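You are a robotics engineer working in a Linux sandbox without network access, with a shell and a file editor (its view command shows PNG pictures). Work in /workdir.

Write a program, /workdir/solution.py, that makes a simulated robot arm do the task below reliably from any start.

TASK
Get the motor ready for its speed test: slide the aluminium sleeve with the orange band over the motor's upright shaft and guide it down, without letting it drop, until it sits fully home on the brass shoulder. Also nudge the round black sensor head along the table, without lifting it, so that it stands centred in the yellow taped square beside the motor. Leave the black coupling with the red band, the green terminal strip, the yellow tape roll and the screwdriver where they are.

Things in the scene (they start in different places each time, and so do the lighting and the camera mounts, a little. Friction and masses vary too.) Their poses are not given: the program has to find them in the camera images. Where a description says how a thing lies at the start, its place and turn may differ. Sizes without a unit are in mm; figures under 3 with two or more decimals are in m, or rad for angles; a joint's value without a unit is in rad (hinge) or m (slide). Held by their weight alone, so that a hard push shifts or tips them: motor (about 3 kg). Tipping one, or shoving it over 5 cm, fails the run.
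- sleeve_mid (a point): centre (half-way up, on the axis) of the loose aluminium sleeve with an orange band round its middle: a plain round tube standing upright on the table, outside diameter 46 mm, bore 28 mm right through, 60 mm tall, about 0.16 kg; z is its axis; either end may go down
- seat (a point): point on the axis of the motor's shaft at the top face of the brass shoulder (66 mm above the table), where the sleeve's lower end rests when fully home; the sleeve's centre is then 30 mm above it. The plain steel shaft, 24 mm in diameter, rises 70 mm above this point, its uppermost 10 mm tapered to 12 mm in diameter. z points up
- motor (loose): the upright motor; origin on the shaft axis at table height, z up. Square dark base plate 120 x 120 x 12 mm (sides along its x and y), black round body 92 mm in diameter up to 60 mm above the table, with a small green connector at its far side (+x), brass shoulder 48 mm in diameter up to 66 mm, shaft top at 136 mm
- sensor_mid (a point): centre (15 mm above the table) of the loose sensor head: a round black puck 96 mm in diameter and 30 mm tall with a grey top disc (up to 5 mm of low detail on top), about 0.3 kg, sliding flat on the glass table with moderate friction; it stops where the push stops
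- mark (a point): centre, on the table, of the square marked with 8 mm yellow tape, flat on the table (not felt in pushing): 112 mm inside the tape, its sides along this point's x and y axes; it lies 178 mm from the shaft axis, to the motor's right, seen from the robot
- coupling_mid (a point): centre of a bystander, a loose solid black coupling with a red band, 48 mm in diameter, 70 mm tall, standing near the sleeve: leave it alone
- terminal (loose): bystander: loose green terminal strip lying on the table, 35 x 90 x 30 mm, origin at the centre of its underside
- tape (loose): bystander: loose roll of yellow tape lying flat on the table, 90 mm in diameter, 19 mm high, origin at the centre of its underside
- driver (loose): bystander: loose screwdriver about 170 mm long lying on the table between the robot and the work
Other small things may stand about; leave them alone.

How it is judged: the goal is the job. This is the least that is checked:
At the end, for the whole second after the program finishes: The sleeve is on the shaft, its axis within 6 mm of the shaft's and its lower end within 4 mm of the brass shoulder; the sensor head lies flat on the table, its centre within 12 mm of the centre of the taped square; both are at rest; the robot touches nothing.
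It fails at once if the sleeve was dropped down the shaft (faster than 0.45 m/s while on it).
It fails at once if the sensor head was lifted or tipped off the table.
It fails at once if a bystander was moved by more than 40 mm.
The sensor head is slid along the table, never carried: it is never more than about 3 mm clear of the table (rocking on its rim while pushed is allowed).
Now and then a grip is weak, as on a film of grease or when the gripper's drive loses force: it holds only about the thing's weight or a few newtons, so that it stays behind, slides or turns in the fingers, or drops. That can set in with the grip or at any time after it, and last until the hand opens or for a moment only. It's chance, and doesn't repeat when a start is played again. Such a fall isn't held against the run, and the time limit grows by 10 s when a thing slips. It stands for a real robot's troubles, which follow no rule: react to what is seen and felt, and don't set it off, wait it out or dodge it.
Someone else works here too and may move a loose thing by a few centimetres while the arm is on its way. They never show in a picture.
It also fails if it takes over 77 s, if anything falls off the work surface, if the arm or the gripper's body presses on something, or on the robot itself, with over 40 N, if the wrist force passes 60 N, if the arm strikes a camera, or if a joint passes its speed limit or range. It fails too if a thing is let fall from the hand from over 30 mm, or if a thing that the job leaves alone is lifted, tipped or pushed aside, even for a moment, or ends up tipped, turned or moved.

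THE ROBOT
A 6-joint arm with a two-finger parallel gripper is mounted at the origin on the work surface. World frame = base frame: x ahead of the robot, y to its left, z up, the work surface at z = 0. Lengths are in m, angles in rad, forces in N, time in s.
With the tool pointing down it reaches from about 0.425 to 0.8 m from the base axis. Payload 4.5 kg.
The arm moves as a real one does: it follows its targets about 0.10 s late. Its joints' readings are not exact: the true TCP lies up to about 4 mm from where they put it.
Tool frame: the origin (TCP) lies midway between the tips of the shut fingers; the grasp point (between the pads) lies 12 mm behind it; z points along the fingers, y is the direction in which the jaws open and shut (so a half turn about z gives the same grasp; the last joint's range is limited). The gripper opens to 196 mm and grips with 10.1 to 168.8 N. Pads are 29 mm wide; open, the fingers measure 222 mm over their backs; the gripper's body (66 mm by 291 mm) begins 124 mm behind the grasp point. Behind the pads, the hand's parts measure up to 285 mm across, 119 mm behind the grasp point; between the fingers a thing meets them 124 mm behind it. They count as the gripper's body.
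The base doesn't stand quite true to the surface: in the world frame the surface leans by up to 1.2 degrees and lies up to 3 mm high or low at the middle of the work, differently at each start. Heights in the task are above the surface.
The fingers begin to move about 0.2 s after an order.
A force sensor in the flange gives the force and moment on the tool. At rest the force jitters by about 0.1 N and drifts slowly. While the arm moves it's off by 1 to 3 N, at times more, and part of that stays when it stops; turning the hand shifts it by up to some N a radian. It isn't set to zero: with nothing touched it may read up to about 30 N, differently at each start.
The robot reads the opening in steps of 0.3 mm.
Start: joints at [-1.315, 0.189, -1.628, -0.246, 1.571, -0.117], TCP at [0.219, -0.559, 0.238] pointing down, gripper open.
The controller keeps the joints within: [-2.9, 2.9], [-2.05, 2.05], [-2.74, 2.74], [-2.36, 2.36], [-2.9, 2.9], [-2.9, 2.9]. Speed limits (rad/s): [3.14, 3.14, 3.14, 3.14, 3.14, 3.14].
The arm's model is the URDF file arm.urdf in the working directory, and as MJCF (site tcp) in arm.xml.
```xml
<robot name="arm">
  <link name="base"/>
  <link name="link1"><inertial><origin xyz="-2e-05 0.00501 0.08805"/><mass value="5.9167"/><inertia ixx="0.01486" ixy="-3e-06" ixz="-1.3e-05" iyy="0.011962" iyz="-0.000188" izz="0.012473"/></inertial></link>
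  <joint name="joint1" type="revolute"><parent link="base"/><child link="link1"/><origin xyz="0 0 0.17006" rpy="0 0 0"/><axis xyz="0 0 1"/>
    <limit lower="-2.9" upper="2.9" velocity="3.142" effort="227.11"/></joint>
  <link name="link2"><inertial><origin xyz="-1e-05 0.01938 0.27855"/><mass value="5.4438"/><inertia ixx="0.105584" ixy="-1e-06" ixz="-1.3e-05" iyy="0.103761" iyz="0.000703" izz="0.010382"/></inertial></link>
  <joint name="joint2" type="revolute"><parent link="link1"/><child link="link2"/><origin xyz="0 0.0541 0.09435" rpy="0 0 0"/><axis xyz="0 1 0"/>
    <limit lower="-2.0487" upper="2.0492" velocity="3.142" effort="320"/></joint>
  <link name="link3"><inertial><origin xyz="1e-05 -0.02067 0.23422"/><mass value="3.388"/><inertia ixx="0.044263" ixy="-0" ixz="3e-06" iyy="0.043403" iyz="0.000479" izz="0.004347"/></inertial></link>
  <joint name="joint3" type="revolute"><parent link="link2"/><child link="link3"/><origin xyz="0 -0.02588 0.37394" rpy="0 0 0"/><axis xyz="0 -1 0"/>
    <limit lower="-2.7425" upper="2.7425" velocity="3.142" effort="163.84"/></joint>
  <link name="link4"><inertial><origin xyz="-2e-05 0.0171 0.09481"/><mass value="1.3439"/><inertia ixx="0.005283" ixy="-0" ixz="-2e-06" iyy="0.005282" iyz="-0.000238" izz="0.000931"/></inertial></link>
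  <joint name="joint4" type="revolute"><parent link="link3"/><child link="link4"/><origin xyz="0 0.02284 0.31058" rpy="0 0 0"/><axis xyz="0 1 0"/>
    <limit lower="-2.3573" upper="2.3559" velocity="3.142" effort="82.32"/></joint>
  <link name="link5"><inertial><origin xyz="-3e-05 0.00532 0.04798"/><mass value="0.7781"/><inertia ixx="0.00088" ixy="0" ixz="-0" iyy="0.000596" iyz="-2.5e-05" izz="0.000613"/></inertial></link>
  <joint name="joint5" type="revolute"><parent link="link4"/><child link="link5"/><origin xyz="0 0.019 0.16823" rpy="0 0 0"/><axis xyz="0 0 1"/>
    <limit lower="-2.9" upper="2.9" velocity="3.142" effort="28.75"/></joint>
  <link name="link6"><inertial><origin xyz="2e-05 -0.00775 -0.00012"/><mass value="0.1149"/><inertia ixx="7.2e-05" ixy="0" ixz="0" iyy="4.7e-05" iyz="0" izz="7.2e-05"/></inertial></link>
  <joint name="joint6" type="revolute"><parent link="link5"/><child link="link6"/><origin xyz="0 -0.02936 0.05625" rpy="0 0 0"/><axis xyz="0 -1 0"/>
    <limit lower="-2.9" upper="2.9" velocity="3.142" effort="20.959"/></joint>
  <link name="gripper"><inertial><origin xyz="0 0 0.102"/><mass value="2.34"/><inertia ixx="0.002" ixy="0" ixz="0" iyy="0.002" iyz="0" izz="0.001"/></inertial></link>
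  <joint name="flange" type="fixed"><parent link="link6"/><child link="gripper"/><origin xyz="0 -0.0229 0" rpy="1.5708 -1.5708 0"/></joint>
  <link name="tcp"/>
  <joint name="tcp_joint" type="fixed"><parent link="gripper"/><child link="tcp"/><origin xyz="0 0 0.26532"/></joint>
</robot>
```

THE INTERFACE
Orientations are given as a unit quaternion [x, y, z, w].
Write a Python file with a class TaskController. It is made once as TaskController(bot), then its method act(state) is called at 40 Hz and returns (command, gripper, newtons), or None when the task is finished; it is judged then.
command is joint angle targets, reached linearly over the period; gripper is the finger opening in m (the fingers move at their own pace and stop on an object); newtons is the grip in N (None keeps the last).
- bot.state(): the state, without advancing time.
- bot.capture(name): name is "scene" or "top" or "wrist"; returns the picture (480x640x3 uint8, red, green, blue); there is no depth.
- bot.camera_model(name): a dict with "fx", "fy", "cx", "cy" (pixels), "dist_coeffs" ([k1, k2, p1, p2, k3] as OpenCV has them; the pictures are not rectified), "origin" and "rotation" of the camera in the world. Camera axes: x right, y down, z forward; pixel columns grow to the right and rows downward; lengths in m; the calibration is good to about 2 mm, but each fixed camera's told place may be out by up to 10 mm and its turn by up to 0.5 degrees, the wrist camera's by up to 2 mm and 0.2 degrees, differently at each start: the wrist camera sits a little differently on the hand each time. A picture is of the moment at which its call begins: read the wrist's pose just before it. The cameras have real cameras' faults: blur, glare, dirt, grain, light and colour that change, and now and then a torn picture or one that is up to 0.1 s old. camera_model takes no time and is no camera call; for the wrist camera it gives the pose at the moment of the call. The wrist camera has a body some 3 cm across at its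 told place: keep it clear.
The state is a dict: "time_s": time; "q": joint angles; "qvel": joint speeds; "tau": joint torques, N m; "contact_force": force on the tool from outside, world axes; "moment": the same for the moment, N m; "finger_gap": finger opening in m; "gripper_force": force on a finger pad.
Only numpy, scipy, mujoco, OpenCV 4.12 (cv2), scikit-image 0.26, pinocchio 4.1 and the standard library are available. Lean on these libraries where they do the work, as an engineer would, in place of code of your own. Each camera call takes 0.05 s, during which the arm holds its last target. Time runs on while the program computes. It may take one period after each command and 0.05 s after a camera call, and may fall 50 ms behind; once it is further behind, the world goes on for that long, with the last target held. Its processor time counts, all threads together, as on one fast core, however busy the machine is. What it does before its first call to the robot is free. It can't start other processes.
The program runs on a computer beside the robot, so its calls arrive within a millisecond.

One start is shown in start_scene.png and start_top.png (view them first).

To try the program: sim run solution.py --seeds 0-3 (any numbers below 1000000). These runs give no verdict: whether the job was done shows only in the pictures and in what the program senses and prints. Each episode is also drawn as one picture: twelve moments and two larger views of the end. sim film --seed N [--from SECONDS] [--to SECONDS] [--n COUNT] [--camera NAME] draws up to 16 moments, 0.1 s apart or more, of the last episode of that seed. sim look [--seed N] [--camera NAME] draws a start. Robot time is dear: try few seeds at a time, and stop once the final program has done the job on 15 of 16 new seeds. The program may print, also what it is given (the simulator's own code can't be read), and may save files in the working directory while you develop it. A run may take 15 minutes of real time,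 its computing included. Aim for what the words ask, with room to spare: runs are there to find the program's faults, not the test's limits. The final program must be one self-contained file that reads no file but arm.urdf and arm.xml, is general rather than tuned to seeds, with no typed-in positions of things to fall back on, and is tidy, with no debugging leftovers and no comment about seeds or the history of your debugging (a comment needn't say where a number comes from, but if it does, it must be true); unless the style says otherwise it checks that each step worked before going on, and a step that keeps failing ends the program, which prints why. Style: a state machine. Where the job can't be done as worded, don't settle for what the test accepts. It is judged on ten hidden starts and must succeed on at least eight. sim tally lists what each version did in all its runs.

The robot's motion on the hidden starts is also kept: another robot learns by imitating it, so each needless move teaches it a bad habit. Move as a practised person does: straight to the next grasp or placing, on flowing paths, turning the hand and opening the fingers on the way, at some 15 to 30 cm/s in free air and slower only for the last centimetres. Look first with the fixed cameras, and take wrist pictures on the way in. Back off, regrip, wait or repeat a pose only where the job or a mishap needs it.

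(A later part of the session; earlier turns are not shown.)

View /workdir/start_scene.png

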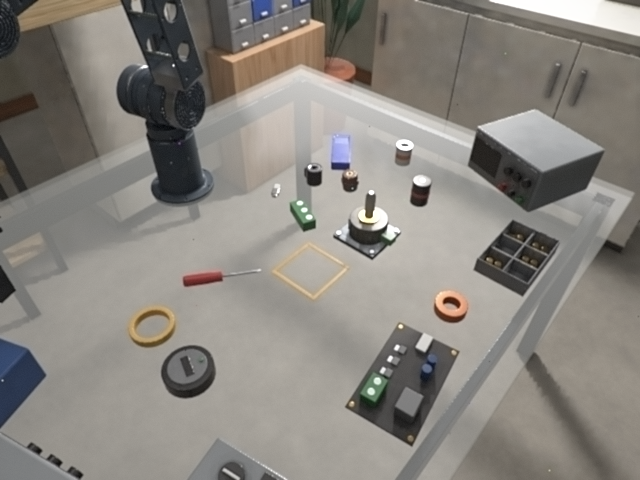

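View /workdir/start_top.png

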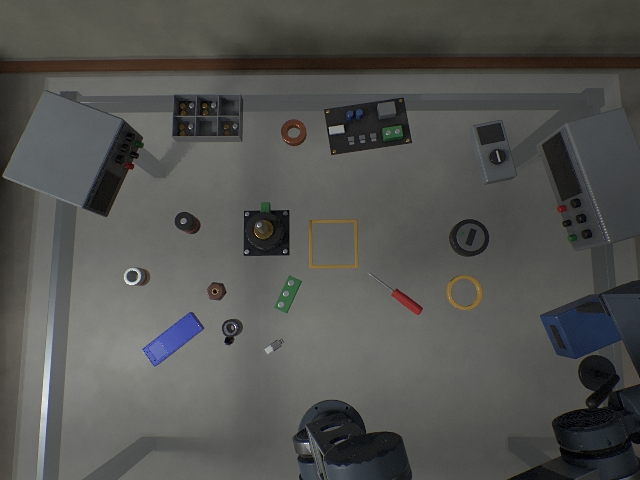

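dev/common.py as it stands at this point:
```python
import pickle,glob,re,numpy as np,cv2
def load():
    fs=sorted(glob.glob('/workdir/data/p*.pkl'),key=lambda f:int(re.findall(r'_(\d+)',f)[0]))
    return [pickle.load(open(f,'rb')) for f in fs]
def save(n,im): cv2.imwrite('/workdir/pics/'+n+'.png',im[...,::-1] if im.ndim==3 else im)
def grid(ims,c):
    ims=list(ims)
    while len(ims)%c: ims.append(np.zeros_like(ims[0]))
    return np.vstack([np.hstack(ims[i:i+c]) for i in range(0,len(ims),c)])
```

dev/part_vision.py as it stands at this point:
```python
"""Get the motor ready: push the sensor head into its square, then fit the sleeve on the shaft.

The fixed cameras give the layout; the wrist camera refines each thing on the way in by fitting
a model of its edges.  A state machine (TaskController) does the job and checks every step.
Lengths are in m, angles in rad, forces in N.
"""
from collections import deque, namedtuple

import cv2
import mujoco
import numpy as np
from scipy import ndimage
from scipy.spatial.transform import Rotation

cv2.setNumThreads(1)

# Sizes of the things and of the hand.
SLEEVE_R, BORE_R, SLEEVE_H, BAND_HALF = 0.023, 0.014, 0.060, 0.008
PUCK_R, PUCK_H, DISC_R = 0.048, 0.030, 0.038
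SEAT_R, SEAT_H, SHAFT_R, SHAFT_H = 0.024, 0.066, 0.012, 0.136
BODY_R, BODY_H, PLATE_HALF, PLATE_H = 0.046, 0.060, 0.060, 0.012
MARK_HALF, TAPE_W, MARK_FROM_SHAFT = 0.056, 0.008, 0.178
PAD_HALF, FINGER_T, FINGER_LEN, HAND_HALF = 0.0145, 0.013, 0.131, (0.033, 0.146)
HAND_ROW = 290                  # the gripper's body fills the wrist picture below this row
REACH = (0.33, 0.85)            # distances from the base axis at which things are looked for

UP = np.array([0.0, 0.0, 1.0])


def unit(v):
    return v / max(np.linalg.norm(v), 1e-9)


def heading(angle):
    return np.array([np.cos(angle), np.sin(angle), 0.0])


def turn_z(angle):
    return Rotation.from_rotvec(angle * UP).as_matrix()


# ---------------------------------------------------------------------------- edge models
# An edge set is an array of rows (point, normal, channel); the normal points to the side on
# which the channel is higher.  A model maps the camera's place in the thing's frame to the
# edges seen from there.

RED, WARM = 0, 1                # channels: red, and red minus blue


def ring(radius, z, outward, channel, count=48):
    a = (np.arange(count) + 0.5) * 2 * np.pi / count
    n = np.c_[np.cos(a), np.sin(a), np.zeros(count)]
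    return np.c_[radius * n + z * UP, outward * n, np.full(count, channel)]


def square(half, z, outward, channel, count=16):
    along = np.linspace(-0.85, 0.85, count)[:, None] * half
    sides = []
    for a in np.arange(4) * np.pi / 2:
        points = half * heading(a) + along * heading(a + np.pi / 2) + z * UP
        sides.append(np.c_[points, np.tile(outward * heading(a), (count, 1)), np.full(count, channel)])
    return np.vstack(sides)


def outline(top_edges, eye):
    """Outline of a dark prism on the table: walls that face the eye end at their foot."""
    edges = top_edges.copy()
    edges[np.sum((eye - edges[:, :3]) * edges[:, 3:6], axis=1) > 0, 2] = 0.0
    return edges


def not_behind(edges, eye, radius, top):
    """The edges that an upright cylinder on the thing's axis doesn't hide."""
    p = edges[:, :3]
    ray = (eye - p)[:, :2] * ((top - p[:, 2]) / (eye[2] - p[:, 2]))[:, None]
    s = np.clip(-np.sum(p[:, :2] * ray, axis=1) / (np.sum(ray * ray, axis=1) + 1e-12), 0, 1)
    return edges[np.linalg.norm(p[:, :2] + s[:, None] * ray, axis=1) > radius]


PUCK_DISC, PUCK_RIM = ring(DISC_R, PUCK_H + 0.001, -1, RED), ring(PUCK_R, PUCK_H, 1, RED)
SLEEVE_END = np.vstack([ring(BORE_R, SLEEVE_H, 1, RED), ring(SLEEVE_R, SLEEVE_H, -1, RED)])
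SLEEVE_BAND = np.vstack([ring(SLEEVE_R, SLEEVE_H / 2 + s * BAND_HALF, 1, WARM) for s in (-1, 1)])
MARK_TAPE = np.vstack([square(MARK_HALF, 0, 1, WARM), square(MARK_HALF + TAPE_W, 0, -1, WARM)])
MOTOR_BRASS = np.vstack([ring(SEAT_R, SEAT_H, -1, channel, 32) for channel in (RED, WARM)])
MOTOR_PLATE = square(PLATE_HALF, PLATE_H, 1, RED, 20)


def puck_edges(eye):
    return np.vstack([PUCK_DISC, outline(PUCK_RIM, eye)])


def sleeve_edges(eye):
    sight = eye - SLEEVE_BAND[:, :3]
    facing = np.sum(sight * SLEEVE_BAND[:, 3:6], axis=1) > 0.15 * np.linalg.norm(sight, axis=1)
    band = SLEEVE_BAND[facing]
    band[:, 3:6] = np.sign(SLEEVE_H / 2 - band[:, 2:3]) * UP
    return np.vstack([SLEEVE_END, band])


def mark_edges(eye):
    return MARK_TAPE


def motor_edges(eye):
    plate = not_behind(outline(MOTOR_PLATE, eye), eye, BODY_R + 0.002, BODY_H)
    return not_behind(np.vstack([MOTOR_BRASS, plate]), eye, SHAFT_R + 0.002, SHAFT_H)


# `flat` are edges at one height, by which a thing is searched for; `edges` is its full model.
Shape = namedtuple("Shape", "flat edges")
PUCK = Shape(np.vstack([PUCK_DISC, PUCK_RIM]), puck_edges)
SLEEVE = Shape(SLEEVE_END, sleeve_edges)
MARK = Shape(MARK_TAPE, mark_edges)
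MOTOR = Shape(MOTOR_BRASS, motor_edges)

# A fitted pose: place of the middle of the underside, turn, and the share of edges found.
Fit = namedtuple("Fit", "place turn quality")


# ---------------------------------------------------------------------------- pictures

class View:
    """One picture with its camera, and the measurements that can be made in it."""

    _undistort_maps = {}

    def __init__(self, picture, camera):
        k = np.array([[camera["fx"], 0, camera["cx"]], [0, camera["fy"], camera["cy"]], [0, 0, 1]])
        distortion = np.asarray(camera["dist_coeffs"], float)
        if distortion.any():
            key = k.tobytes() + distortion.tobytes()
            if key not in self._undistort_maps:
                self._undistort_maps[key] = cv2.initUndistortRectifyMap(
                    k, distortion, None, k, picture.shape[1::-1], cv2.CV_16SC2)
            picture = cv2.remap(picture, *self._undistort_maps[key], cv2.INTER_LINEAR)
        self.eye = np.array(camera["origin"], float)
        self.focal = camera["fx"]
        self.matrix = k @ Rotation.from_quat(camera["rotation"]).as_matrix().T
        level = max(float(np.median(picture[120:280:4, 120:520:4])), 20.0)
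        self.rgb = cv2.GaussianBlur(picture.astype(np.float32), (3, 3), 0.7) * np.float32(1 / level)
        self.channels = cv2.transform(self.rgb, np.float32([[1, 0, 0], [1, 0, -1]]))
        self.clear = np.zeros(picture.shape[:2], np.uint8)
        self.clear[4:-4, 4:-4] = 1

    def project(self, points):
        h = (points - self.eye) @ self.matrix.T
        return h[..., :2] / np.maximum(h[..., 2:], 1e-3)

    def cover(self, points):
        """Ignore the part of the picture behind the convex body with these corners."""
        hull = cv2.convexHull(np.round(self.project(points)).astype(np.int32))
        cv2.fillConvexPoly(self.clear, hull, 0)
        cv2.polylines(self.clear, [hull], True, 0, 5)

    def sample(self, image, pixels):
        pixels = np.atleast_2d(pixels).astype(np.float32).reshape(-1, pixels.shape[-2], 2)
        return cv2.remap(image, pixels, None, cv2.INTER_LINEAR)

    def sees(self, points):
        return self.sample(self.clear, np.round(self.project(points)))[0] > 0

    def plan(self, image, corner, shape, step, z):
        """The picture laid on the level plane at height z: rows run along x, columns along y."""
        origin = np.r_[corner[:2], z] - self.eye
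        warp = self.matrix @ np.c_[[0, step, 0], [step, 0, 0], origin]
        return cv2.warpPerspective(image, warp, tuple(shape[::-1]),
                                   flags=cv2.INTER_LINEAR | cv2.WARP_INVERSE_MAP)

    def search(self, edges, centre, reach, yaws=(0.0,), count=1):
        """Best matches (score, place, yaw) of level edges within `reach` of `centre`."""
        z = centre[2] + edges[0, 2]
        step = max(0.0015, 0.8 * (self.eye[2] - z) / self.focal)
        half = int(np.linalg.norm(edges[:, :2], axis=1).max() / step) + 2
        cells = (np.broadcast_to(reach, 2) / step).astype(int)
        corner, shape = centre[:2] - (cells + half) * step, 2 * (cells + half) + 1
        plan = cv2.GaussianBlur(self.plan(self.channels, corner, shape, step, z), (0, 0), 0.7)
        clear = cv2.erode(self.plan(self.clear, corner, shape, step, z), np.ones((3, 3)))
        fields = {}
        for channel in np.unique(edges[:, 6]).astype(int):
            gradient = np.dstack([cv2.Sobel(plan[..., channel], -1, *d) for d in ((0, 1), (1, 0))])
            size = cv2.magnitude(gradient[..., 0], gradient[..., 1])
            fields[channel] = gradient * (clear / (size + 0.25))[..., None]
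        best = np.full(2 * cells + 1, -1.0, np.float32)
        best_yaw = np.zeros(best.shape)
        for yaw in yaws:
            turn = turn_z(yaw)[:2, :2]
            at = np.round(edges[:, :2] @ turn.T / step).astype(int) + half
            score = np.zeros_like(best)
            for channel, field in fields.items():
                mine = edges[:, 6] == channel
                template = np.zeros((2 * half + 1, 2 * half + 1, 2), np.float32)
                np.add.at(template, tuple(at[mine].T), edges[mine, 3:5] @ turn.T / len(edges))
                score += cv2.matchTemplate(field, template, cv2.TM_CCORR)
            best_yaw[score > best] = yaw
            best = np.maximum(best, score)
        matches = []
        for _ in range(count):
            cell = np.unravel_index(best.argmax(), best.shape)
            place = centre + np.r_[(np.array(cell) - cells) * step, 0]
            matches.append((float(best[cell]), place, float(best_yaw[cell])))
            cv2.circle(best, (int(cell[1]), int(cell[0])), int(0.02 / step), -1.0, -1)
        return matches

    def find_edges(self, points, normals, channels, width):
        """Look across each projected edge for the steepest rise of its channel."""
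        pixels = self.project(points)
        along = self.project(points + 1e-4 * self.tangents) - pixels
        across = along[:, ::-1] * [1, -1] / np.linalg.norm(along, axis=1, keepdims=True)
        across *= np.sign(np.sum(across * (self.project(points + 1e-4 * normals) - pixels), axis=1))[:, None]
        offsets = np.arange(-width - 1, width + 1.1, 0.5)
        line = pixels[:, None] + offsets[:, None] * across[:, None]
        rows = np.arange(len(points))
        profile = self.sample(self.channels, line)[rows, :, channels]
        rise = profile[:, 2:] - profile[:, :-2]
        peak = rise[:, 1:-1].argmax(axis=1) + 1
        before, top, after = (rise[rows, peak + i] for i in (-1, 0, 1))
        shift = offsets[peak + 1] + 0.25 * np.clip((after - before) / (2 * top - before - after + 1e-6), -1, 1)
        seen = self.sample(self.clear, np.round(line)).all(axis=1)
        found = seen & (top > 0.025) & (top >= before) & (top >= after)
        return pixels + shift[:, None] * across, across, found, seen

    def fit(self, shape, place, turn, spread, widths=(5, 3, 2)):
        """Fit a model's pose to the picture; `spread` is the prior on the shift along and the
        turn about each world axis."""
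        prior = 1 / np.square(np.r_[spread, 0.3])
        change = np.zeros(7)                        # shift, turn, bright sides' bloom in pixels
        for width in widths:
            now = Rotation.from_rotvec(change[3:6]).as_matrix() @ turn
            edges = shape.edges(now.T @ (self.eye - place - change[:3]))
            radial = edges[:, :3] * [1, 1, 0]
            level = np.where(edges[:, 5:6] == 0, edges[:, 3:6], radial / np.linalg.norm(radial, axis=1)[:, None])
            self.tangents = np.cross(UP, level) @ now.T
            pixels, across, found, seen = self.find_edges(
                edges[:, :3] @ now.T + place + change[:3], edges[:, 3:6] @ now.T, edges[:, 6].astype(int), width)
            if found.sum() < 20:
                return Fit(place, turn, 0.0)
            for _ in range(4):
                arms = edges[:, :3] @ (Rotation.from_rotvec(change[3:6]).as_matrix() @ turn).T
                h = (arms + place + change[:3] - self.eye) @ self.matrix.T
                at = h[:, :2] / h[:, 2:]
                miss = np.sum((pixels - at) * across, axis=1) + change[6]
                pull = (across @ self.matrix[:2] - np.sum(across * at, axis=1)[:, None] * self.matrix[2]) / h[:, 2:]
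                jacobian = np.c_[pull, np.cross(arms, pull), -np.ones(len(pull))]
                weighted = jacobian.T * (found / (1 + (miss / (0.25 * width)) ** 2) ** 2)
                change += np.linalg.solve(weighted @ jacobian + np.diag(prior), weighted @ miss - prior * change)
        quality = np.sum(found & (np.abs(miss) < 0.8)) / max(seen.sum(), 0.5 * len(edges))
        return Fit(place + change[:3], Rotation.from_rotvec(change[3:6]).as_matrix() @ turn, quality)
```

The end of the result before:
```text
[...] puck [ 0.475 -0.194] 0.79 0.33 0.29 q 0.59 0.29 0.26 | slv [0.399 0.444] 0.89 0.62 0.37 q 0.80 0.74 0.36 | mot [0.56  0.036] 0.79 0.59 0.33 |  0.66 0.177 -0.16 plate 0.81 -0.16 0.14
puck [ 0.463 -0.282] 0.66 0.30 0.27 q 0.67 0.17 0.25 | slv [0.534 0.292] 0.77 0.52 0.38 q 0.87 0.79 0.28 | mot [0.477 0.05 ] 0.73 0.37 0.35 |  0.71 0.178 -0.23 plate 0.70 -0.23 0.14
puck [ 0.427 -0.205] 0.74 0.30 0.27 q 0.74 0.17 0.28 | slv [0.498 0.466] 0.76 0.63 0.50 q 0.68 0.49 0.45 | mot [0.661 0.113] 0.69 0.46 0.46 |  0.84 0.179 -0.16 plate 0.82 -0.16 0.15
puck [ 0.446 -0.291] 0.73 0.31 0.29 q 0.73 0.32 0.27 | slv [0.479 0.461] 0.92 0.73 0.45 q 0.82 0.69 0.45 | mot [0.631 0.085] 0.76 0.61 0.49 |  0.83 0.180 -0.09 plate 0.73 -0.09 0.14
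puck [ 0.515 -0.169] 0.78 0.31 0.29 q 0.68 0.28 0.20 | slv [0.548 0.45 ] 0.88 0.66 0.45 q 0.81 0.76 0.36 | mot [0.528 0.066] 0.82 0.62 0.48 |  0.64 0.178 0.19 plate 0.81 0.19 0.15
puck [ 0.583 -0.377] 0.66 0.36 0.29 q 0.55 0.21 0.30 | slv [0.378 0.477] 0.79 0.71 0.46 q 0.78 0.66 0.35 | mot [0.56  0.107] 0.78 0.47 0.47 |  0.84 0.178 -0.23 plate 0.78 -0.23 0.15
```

```bash
cd /workdir/dev; cat > t2.py <<'E'
from part_vision import *
from common import *
import time
np.set_printoptions(precision=1,suppress=True,linewidth=200)
log,pics=pickle.load(open('../data/ex1.pkl','rb'))
def draw(v,im,S,f,r=60):
    e=S.edges(f.turn.T@(v.eye-f.place)); u=v.project(e[:,:3]@f.turn.T+f.place); c=u.mean(0); k=240/r
    o=cv2.warpAffine(cv2.convertScaleAbs(im,alpha=1.4),np.array([[k,0,240-k*c[0]],[0,k,240-k*c[1]]]),(480,480),flags=cv2.INTER_CUBIC)
    for p in (u-c)*k+240: cv2.circle(o,tuple(p.round().astype(int)),1,(0,255,255),-1)
    return o
if __name__=='__main__':
  out=[]
  for n,S,c,yaw,idx in [('puck',PUCK,(.521,-.155,0),0,(0,1,2,3,4,10)),('mark',MARK,(.575,-.108,0),0.03,(0,1,2,4,10,11)),('motor',MOTOR,(.57,.07,0),.03,(4,5,6,7,9,10,11)),('slv',SLEEVE,(.627,.321,0),0,(6,7,8,9,10,11))]:
    for i in idx:
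        t=time.process_time()
        v=View(pics[i][3],pics[i][2]); v.clear[HAND_ROW:]=0
        m=v.search(S.flat,np.array(c),.05,(yaw,))[0]
        f=v.fit(S,m[1],turn_z(yaw),[.02,.02,.02,1e-3,1e-3,.2 if n[0]=='m' else 1e-4])
        print(n,i,'%.2f'%m[0],m[1]*1e3,f.place*1e3,'%.2f'%f.quality,'%.3f'%(time.process_time()-t))
        if i in idx[1:5]: out.append(draw(v,pics[i][3],S,f,45 if n=='slv' else 80))
  save('a',grid(out,4))
E
OMP_NUM_THREADS=1 python t2.py
```

View /workdir/pics/a.png

```text
puck 0 0.60 [ 522.5 -156.5    0. ] [ 518.2 -152.   -14.4] 0.77 0.010
puck 1 0.55 [ 527.  -156.5    0. ] [ 519.7 -152.1  -12.4] 0.78 0.007
puck 2 0.57 [ 528.5 -156.5    0. ] [ 519.4 -151.7  -14.7] 0.78 0.008
puck 3 0.40 [ 530. -158.    0.] [ 530.6 -159.6   -0.2] 0.19 0.007
puck 4 0.61 [ 522.5 -153.5    0. ] [ 522.2 -156.9  -12.2] 0.77 0.007
puck 10 0.52 [ 518. -152.    0.] [ 514.5 -161.4  -14.1] 0.99 0.006
mark 0 0.54 [ 546.5 -108.     0. ] [ 545.3 -106.7   -4. ] 0.58 0.007
mark 1 0.50 [ 549.5 -106.5    0. ] [ 548.5 -105.2   -3. ] 0.65 0.008
mark 2 0.43 [ 549.5 -106.5    0. ] [ 548.4 -104.9   -4.8] 0.61 0.007
mark 4 0.65 [ 548. -105.    0.] [ 548.9 -105.9   -0.7] 0.73 0.007
mark 10 0.66 [ 545.  -103.5    0. ] [ 544.5 -104.6   -1.1] 0.75 0.007
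mark 11 0.50 [ 545.  -103.5    0. ] [ 544.5 -104.2   -0.2] 0.81 0.008
motor 4 0.74 [571.5  70.    0. ] [572.   71.2  -4. ] 0.92 0.007
motor 5 0.88 [570.  70.   0.] [570.4  68.6  -6.8] 0.82 0.007
motor 6 0.42 [555.  88.   0.] [554.9  85.9  -5.8] 0.63 0.007
motor 7 0.71 [567.   71.5   0. ] [568.8  67.5  -3.9] 0.92 0.007
motor 9 0.71 [567.   71.5   0. ] [568.9  67.   -4.8] 0.89 0.007
motor 10 0.70 [567.   71.5   0. ] [567.6  71.6  -1.7] 0.87 0.007
motor 11 0.49 [568.5  71.5   0. ] [567.4  71.7  -1.3] 0.71 0.007
slv 6 0.86 [622.5 355.5   0. ] [626.9 361.9 -16.3] 0.70 0.006
slv 7 0.66 [615.  343.5   0. ] [617.4 342.   -5.3] 0.79 0.007
slv 8 0.65 [615.  343.5   0. ] [616.4 342.4  -1.7] 0.72 0.006
slv 9 0.64 [615.  343.5   0. ] [617.1 342.   -5.2] 0.79 0.006
slv 10 0.91 [615.  343.5   0. ] [613.9 347.3  -5.6] 0.88 0.006
slv 11 0.92 [615.  343.5   0. ] [613.5 348.   -5. ] 0.89 0.006
```

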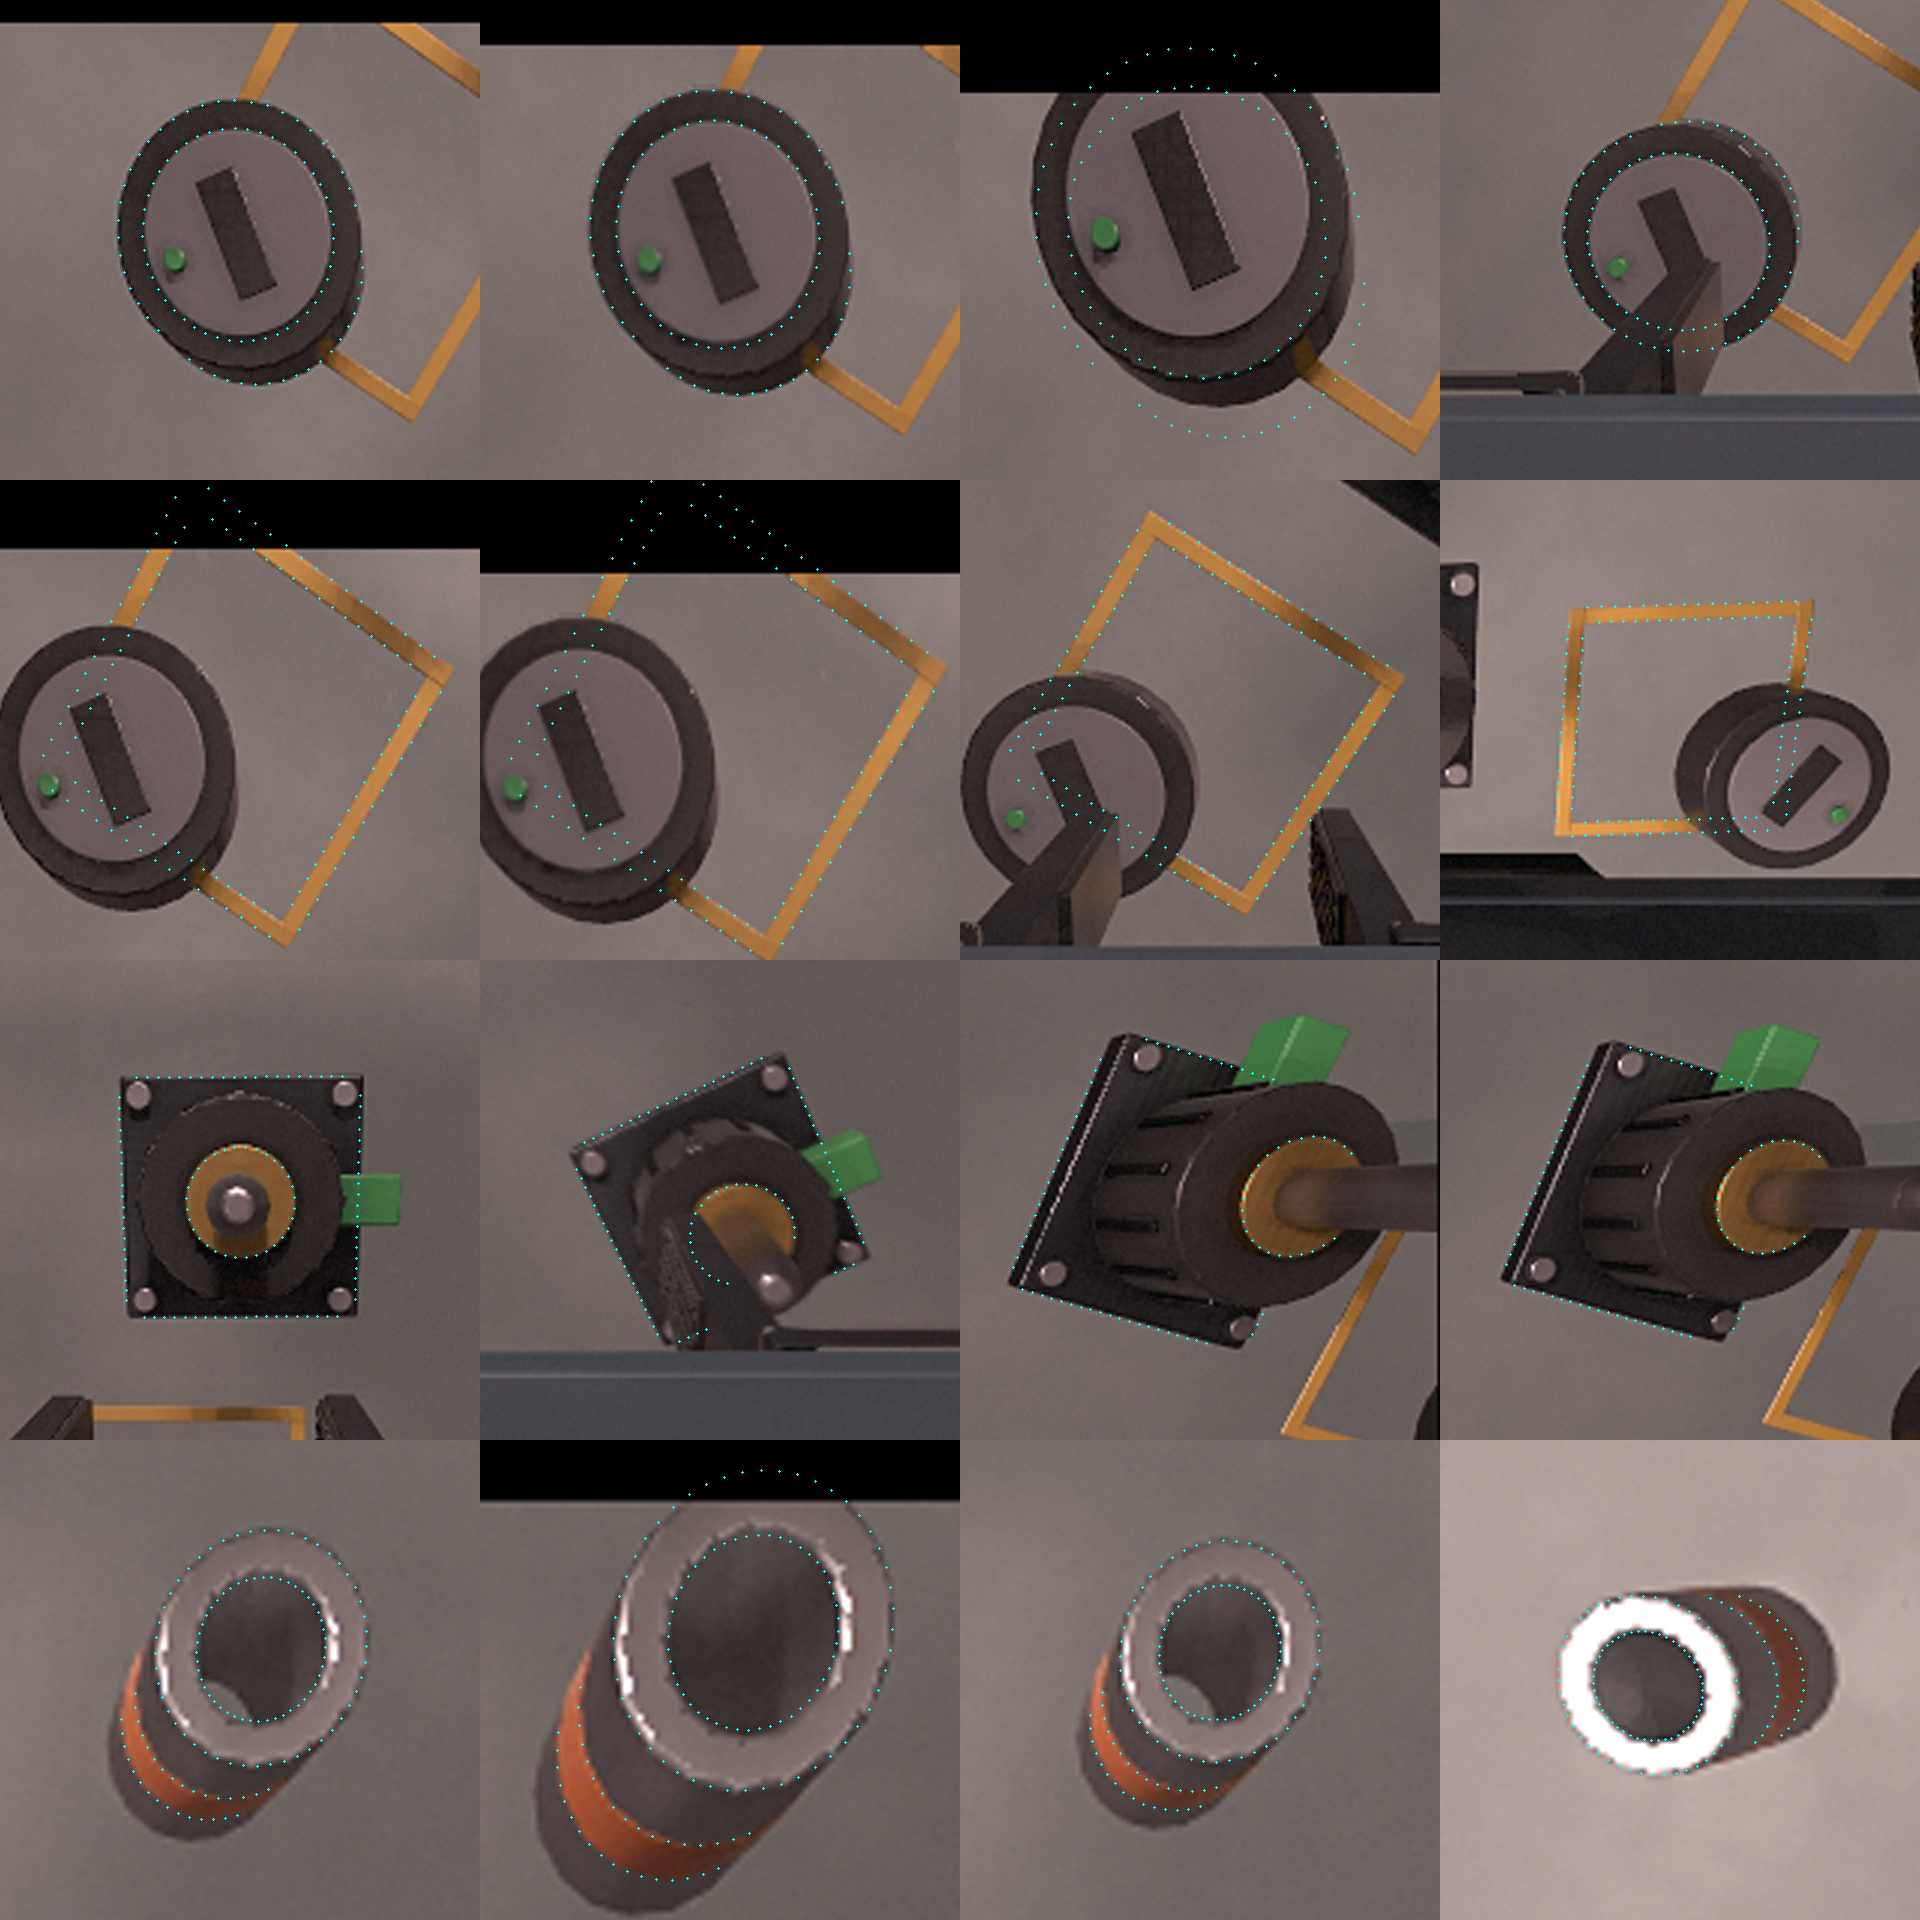

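```bash
cd /workdir/dev; cat > t3.py <<'E'
from t2 import *
for r in (.035,.036,.037):
  for z in (.030,.0315,.033):
    disc=ring(r,z,-1,RED); S=Shape(np.vstack([disc,PUCK_RIM]),lambda eye:np.vstack([disc,outline(PUCK_RIM,eye)]))
    s=''
    for i in (1,3,4,10):
        v=View(pics[i][3],pics[i][2]); v.clear[HAND_ROW:]=0
        m=v.search(S.flat,np.array((.521,-.155,0)),.05)[0]; f=v.fit(S,m[1],np.eye(3),[.02,.02,.02,1e-3,1e-3,1e-4])
        s+=f'{f.place*1e3} {f.quality:.2f} '
    print(r,z,s)
import part_vision as pv
for b in (.008,.009,.010,.011):
    pv.SLEEVE_BAND=np.vstack([ring(SLEEVE_R, SLEEVE_H / 2 + s * b, 1, WARM) for s in (-1, 1)]); s=''
    for i in (7,8,9,10,11):
        v=View(pics[i][3],pics[i][2]); m=v.search(SLEEVE.flat,np.array((.62,.34,0)),.05)[0]; f=v.fit(SLEEVE,m[1],np.eye(3),[.02,.02,.02,1e-3,1e-3,1e-4]);s+=f'{f.place*1e3} {f.quality:.2f} '
    print(b,s)
D=load(); d=D[0]; a=View(d['top'][1][0],d['top'][0]); b=View(d['scene'][1][0],d['scene'][0])
def tri(u,w):
    r=np.linalg.solve(a.matrix,[*u,1]); s=np.linalg.solve(b.matrix,[*w,1]); t=np.linalg.lstsq(np.c_[r,-s],b.eye-a.eye)[0]; return (a.eye+t[0]*r)*1e3,(b.eye+t[1]*s)*1e3
print(tri((123,125),(538,170)),tri((82,214),(474,124)),tri((76,309),(406,105)),tri((212,293),(351,170)))
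E
OMP_NUM_THREADS=1 python t3.py
```

```text
0.035 0.03 [ 521.1 -152.9   -8.4] 0.72 [ 523.7 -153.5    1.2] 0.83 [ 522.6 -153.2   -0.7] 0.79 [ 519.  -150.7    1.8] 0.87 
0.035 0.0315 [ 523.2 -153.6   -0.8] 0.78 [ 523.2 -153.3   -1.5] 0.87 [ 522.6 -153.1   -1. ] 0.78 [ 518.2 -152.8   -2.4] 1.00 
0.035 0.033 [ 522.6 -153.5   -4.1] 0.99 [ 522.6 -153.2   -4.2] 0.94 [ 522.7 -152.9   -1.5] 0.78 [ 517.9 -154.5   -5.4] 0.89 
0.036 0.03 [ 521.8 -152.9   -3.6] 0.75 [ 522.2 -152.7   -2.5] 0.85 [ 522.5 -154.4   -4.2] 0.78 [ 517.6 -153.8   -2.7] 0.87 
0.036 0.0315 [ 521.4 -152.6   -6.8] 0.96 [ 521.8 -152.4   -4.8] 0.90 [ 522.5 -154.3   -4.7] 0.78 [ 516.9 -155.7   -6.5] 1.00 
0.036 0.033 [ 521.2 -152.6   -8.2] 0.99 [ 521.4 -152.3   -7.2] 0.99 [ 522.5 -154.2   -5.2] 0.77 [ 516.7 -156.9   -8.8] 0.94 
0.037 0.03 [ 520.7 -152.5   -9.1] 0.80 [ 531.4 -160.     0.7] 0.17 [ 522.4 -155.8   -8. ] 0.78 [ 516.1 -157.2   -7.5] 0.90 
0.037 0.0315 [ 520.  -152.   -11.1] 0.92 [ 520.5 -151.8   -9.1] 0.76 [ 522.3 -155.5   -8.5] 0.78 [ 515.6 -158.6  -10.6] 1.00 
0.037 0.033 [ 519.8 -151.9  -12.3] 0.99 [ 532.5 -161.5    3.4] 0.16 [ 522.3 -155.5   -9.1] 0.77 [ 515.3 -159.8  -12.9] 1.00 
0.008 [617.3 342.   -5. ] 0.80 [616.5 342.4  -1.8] 0.74 [616.6 342.3  -2.9] 0.81 [613.9 347.4  -5.6] 0.89 [613.5 348.   -5. ] 0.88 
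0.009 [618.2 341.7  -6.7] 0.87 [617.9 342.   -4.3] 0.81 [617.8 341.9  -5.7] 0.83 [614.1 346.3  -3.8] 0.94 [614.1 345.7  -2.1] 0.98 
0.01 [618.3 341.7  -7. ] 0.87 [617.8 341.9  -4.5] 0.86 [618.5 341.5  -8.3] 0.88 [614.3 345.   -1.7] 1.00 [614.  346.3  -2.8] 0.98 
0.011 [618.  341.7  -6.6] 0.87 [617.  342.1  -3.3] 0.81 [618.5 341.5  -8.4] 0.90 [614.4 345.   -1.6] 1.00 [613.7 347.7  -4.5] 0.93 
(array([772. , 513.9, 114.8]), array([766.1, 510.3, 110.8])) (array([546.2, 602.7, 122.1]), array([546.4, 602.8, 122.2])) (array([317.9, 617.5, 101.6]), array([318.5, 617.9, 101.8])) (array([350.5, 304.8,  40.2]), array([350.3, 304.6,  40.2]))
```

```bash
cd /workdir/dev; python - <<'E'
s=open('part_vision.py').read()
s=s.replace("0.060, 0.008\n","0.060, 0.0095\n").replace("PUCK_R, PUCK_H, DISC_R = 0.048, 0.030, 0.038","PUCK_R, PUCK_H, DISC_R, DISC_H = 0.048, 0.030, 0.035, 0.033").replace("ring(DISC_R, PUCK_H + 0.001, -1","ring(DISC_R, DISC_H, -1")
s=s.replace("SEAT_R, SEAT_H, SHAFT_R, SHAFT_H = 0.024, 0.066, 0.012, 0.136","SEAT_R, SEAT_H, SHAFT_R, SHAFT_H, TIP_R = 0.024, 0.066, 0.012, 0.136, 0.006")
s=s.replace("def find_edges(self, points, normals, channels, width)","def find_edges(self, points, normals, tangents, channels, width)").replace("1e-4 * self.tangents","1e-4 * tangents")
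s=s.replace("""            self.tangents = np.cross(UP, level) @ now.T
            pixels, across, found, seen = self.find_edges(
                edges[:, :3] @ now.T + place + change[:3], edges[:, 3:6] @ now.T, edges[:, 6].astype(int), width)
""","""            pixels, across, found, seen = self.find_edges(
                edges[:, :3] @ now.T + place + change[:3], edges[:, 3:6] @ now.T,
                np.cross(UP, level) @ now.T, edges[:, 6].astype(int), width)
""")
s=s.replace("""MOTOR_PLATE = square""","""MOTOR_TIP = ring(TIP_R, SHAFT_H, -1, RED, 16)
MOTOR_PLATE = square""")
s=s.replace("""    return not_behind(np.vstack([MOTOR_BRASS, plate]), eye, SHAFT_R + 0.002, SHAFT_H)""","""    below = not_behind(np.vstack([MOTOR_BRASS, plate]), eye, SHAFT_R + 0.002, SHAFT_H)
    return np.vstack([below, MOTOR_TIP])""")
s=s.replace("MOTOR = Shape(MOTOR_BRASS, motor_edges)","MOTOR = Shape(MOTOR_PLATE, motor_edges)")
s+='''

# ---------------------------------------------------------------------------- the layout

WORK_CENTRE, WORK_HALF = np.array([0.55, 0.0, 0.0]), np.array([0.32, 0.62])
QUARTER_TURN = np.radians(np.arange(-45, 45, 4))


def locate(views, edges, wanted=lambda place: True, centre=WORK_CENTRE, reach=WORK_HALF):
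    """Matches (score, place) of round edges, best first, scored by the mean over the views."""
    matches = []
    for view in views:
        for _, place, _ in view.search(edges, centre, reach, count=3):
            if wanted(place):
                near = [v.search(edges, place, 0.025)[0] for v in views]
                trusted = near[0] if near[0][0] > 0.45 else max(near, key=lambda match: match[0])
                matches.append((np.mean([match[0] for match in near]), trusted[1]))
    return sorted(matches, key=lambda match: -match[0])


def locate_motor(views):
    """Score, place and yaw of the motor: a brass disc in the middle of a dark square."""
    best = (0.0, None, 0.0)
    for score, place in locate(views, MOTOR_BRASS)[:4]:
        plate, _, yaw = views[0].search(MOTOR_PLATE, place, 0.008, QUARTER_TURN)[0]
        best = max(best, ((score + plate) / 2, place, yaw), key=lambda match: match[0])
    return best


def locate_mark(views, motor):
    """Score, place and yaw of the taped square, which lies to the motor's right."""
    for view in views:
        centre = motor + 0.8 * MARK_FROM_SHAFT * heading(-np.pi / 2)
        score, place, yaw = view.search(MARK_TAPE, centre, (0.14, 0.07), QUARTER_TURN)[0]
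        if score > 0.35:
            break
    return score, place, yaw


class Clutter:
    """Whatever stands out from the table in the top picture, as a map of free distances."""

    STEP, HEIGHT = 0.003, 0.025

    def __init__(self, view):
        self.view = view
        self.corner = WORK_CENTRE[:2] - WORK_HALF - 0.06
        shape = (2 * (WORK_HALF + 0.06) / self.STEP).astype(int)
        plan = view.plan(view.rgb, self.corner, shape, self.STEP, self.HEIGHT)
        plan = cv2.convertScaleAbs(cv2.GaussianBlur(plan, (0, 0), 0.8), alpha=100)
        table = cv2.medianBlur(plan, 71).astype(np.float32) + 5
        ratio = (plan + np.float32(5)) / table
        odd = (np.abs(ratio - 1).max(axis=2) > 0.22) | (np.ptp(ratio, axis=2) > 0.16)
        self.taken = ndimage.binary_fill_holes(odd).astype(np.uint8) & cv2.morphologyEx(
            odd.astype(np.uint8), cv2.MORPH_CLOSE, np.ones((7, 7)))
        self.shift = np.zeros(3)                    # true place minus place in the picture
        self.distances = None

    def cells(self, points):
        """Map cells (column, row) in which the camera sees these points."""
        eye = self.view.eye
        flat = eye + (points - eye) * ((eye[2] - self.HEIGHT) / (eye[2] - points[:, 2]))[:, None]
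        return np.round((flat[:, :2] - self.corner) / self.STEP).astype(np.int32)[:, ::-1].copy()

    def drop_convex(self, points):
        cv2.fillConvexPoly(self.taken, cv2.convexHull(self.cells(points)), 0)
        self.distances = None

    def drop_tape(self, place, yaw):
        radius = (MARK_HALF + TAPE_W / 2) * np.sqrt(2)
        corners = place + radius * np.array([heading(yaw + np.pi / 4 + k * np.pi / 2) for k in range(4)])
        cv2.polylines(self.taken, [self.cells(corners)], True, 0, 7)
        self.distances = None

    def room(self, points):
        """Least distance from these points to anything on the table."""
        if self.distances is None:
            solid = cv2.morphologyEx(self.taken, cv2.MORPH_OPEN, np.ones((2, 2)))
            self.distances = cv2.distanceTransform(1 - solid, cv2.DIST_L2, 5) * self.STEP
        cells = ((points - self.shift)[..., :2].reshape(-1, 2) - self.corner) / self.STEP
        return float(ndimage.map_coordinates(self.distances, cells.T, order=1, mode="nearest").min())


def cylinder(place, radius, height, turn=np.eye(3)):
    """Points on the two rims of a cylinder."""
    return place + np.vstack([ring(radius, z, 1, RED, 16)[:, :3] for z in (0, height)]) @ turn.T
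'''
open('part_vision.py','w').write(s)
E
cat > t4.py <<'E'
from part_vision import *
from common import *
import time
np.set_printoptions(precision=3,suppress=True,linewidth=200)
D=load(); out=[]
for d in D:
    t=time.process_time()
    V=[View(d[n][1][0],d[n][0]) for n in ('top','scene')]
    ms,m,my=locate_motor(V); k=locate_mark(V,m)
    p=locate(V,PUCK.flat); s=locate(V,SLEEVE.flat,lambda x:np.linalg.norm(x-m)>.08)
    sec=lambda L:max([a for a,b in L if np.linalg.norm(b-L[0][1])>.03],default=0)
    C=Clutter(V[0]); C.drop_convex(cylinder(p[0][1],PUCK_R+.008,.035)); C.drop_convex(cylinder(s[0][1],SLEEVE_R+.008,.06)); C.drop_tape(k[1],k[2]); C.room(m)
    print('motor %.2f'%ms,m,'mark %.2f'%k[0],'puck %.2f %.2f'%(p[0][0],sec(p)),p[0][1],'slv %.2f %.2f'%(s[0][0],sec(s)),s[0][1],'%.2f'%(time.process_time()-t))
    im=cv2.convertScaleAbs(V[0].plan(V[0].rgb,C.corner,C.taken.shape,C.STEP,C.HEIGHT),alpha=110); im[C.distances==0]=im[C.distances==0]//2+np.uint8([127,0,127]); out.append(im[::-1,::-1])
save('a',grid(out,4))
E
OMP_NUM_THREADS=1 python t4.py
```

View /workdir/pics/a.png

```text
motor 0.64 [0.578 0.199 0.   ] mark 0.82 puck 0.66 0.24 [ 0.53  -0.137  0.   ] slv 0.47 0.41 [0.344 0.393 0.   ] 0.41
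motor 0.63 [0.553 0.152 0.   ] mark 0.82 puck 0.64 0.34 [ 0.536 -0.201  0.   ] slv 0.76 0.37 [0.516 0.395 0.   ] 0.38
motor 0.73 [0.601 0.109 0.   ] mark 0.84 puck 0.65 0.33 [ 0.648 -0.175  0.   ] slv 0.76 0.37 [0.493 0.268 0.   ] 0.36
motor 0.72 [0.604 0.084 0.   ] mark 0.85 puck 0.63 0.32 [ 0.643 -0.236  0.   ] slv 0.80 0.33 [0.386 0.384 0.   ] 0.37
motor 0.70 [0.54  0.137 0.   ] mark 0.82 puck 0.62 0.27 [ 0.457 -0.324  0.   ] slv 0.67 0.38 [0.628 0.247 0.   ] 0.36
motor 0.71 [0.57 0.07 0.  ] mark 0.62 puck 0.66 0.35 [ 0.521 -0.155  0.   ] slv 0.80 0.42 [0.627 0.321 0.   ] 0.37
motor 0.69 [0.566 0.142 0.   ] mark 0.83 puck 0.59 0.29 [ 0.543 -0.138  0.   ] slv 0.72 0.40 [0.513 0.349 0.   ] 0.37
motor 0.75 [0.524 0.071 0.   ] mark 0.84 puck 0.64 0.34 [ 0.553 -0.275  0.   ] slv 0.86 0.37 [0.479 0.376 0.   ] 0.38
motor 0.74 [0.496 0.108 0.   ] mark 0.85 puck 0.66 0.33 [ 0.486 -0.292  0.   ] slv 0.59 0.32 [0.597 0.327 0.   ] 0.37
motor 0.68 [0.532 0.246 0.   ] mark 0.81 puck 0.67 0.29 [ 0.506 -0.224  0.   ] slv 0.68 0.36 [0.542 0.394 0.   ] 0.37
motor 0.75 [0.56  0.036 0.   ] mark 0.66 puck 0.67 0.39 [ 0.475 -0.194  0.   ] slv 0.83 0.32 [0.401 0.444 0.   ] 0.38
motor 0.66 [0.477 0.05  0.   ] mark 0.71 puck 0.61 0.40 [ 0.463 -0.281  0.   ] slv 0.75 0.40 [0.534 0.292 0.   ] 0.37
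motor 0.70 [0.661 0.114 0.   ] mark 0.84 puck 0.65 0.27 [ 0.427 -0.204  0.   ] slv 0.55 0.43 [0.498 0.466 0.   ] 0.37
motor 0.70 [0.631 0.085 0.   ] mark 0.82 puck 0.64 0.29 [ 0.445 -0.291  0.   ] slv 0.73 0.33 [0.479 0.461 0.   ] 0.36
motor 0.75 [0.528 0.066 0.   ] mark 0.64 puck 0.64 0.37 [ 0.515 -0.169  0.   ] slv 0.67 0.40 [0.548 0.45  0.   ] 0.37
motor 0.71 [0.56  0.107 0.   ] mark 0.84 puck 0.63 0.32 [ 0.583 -0.376  0.   ] slv 0.53 0.39 [0.378 0.477 0.   ] 0.37
```

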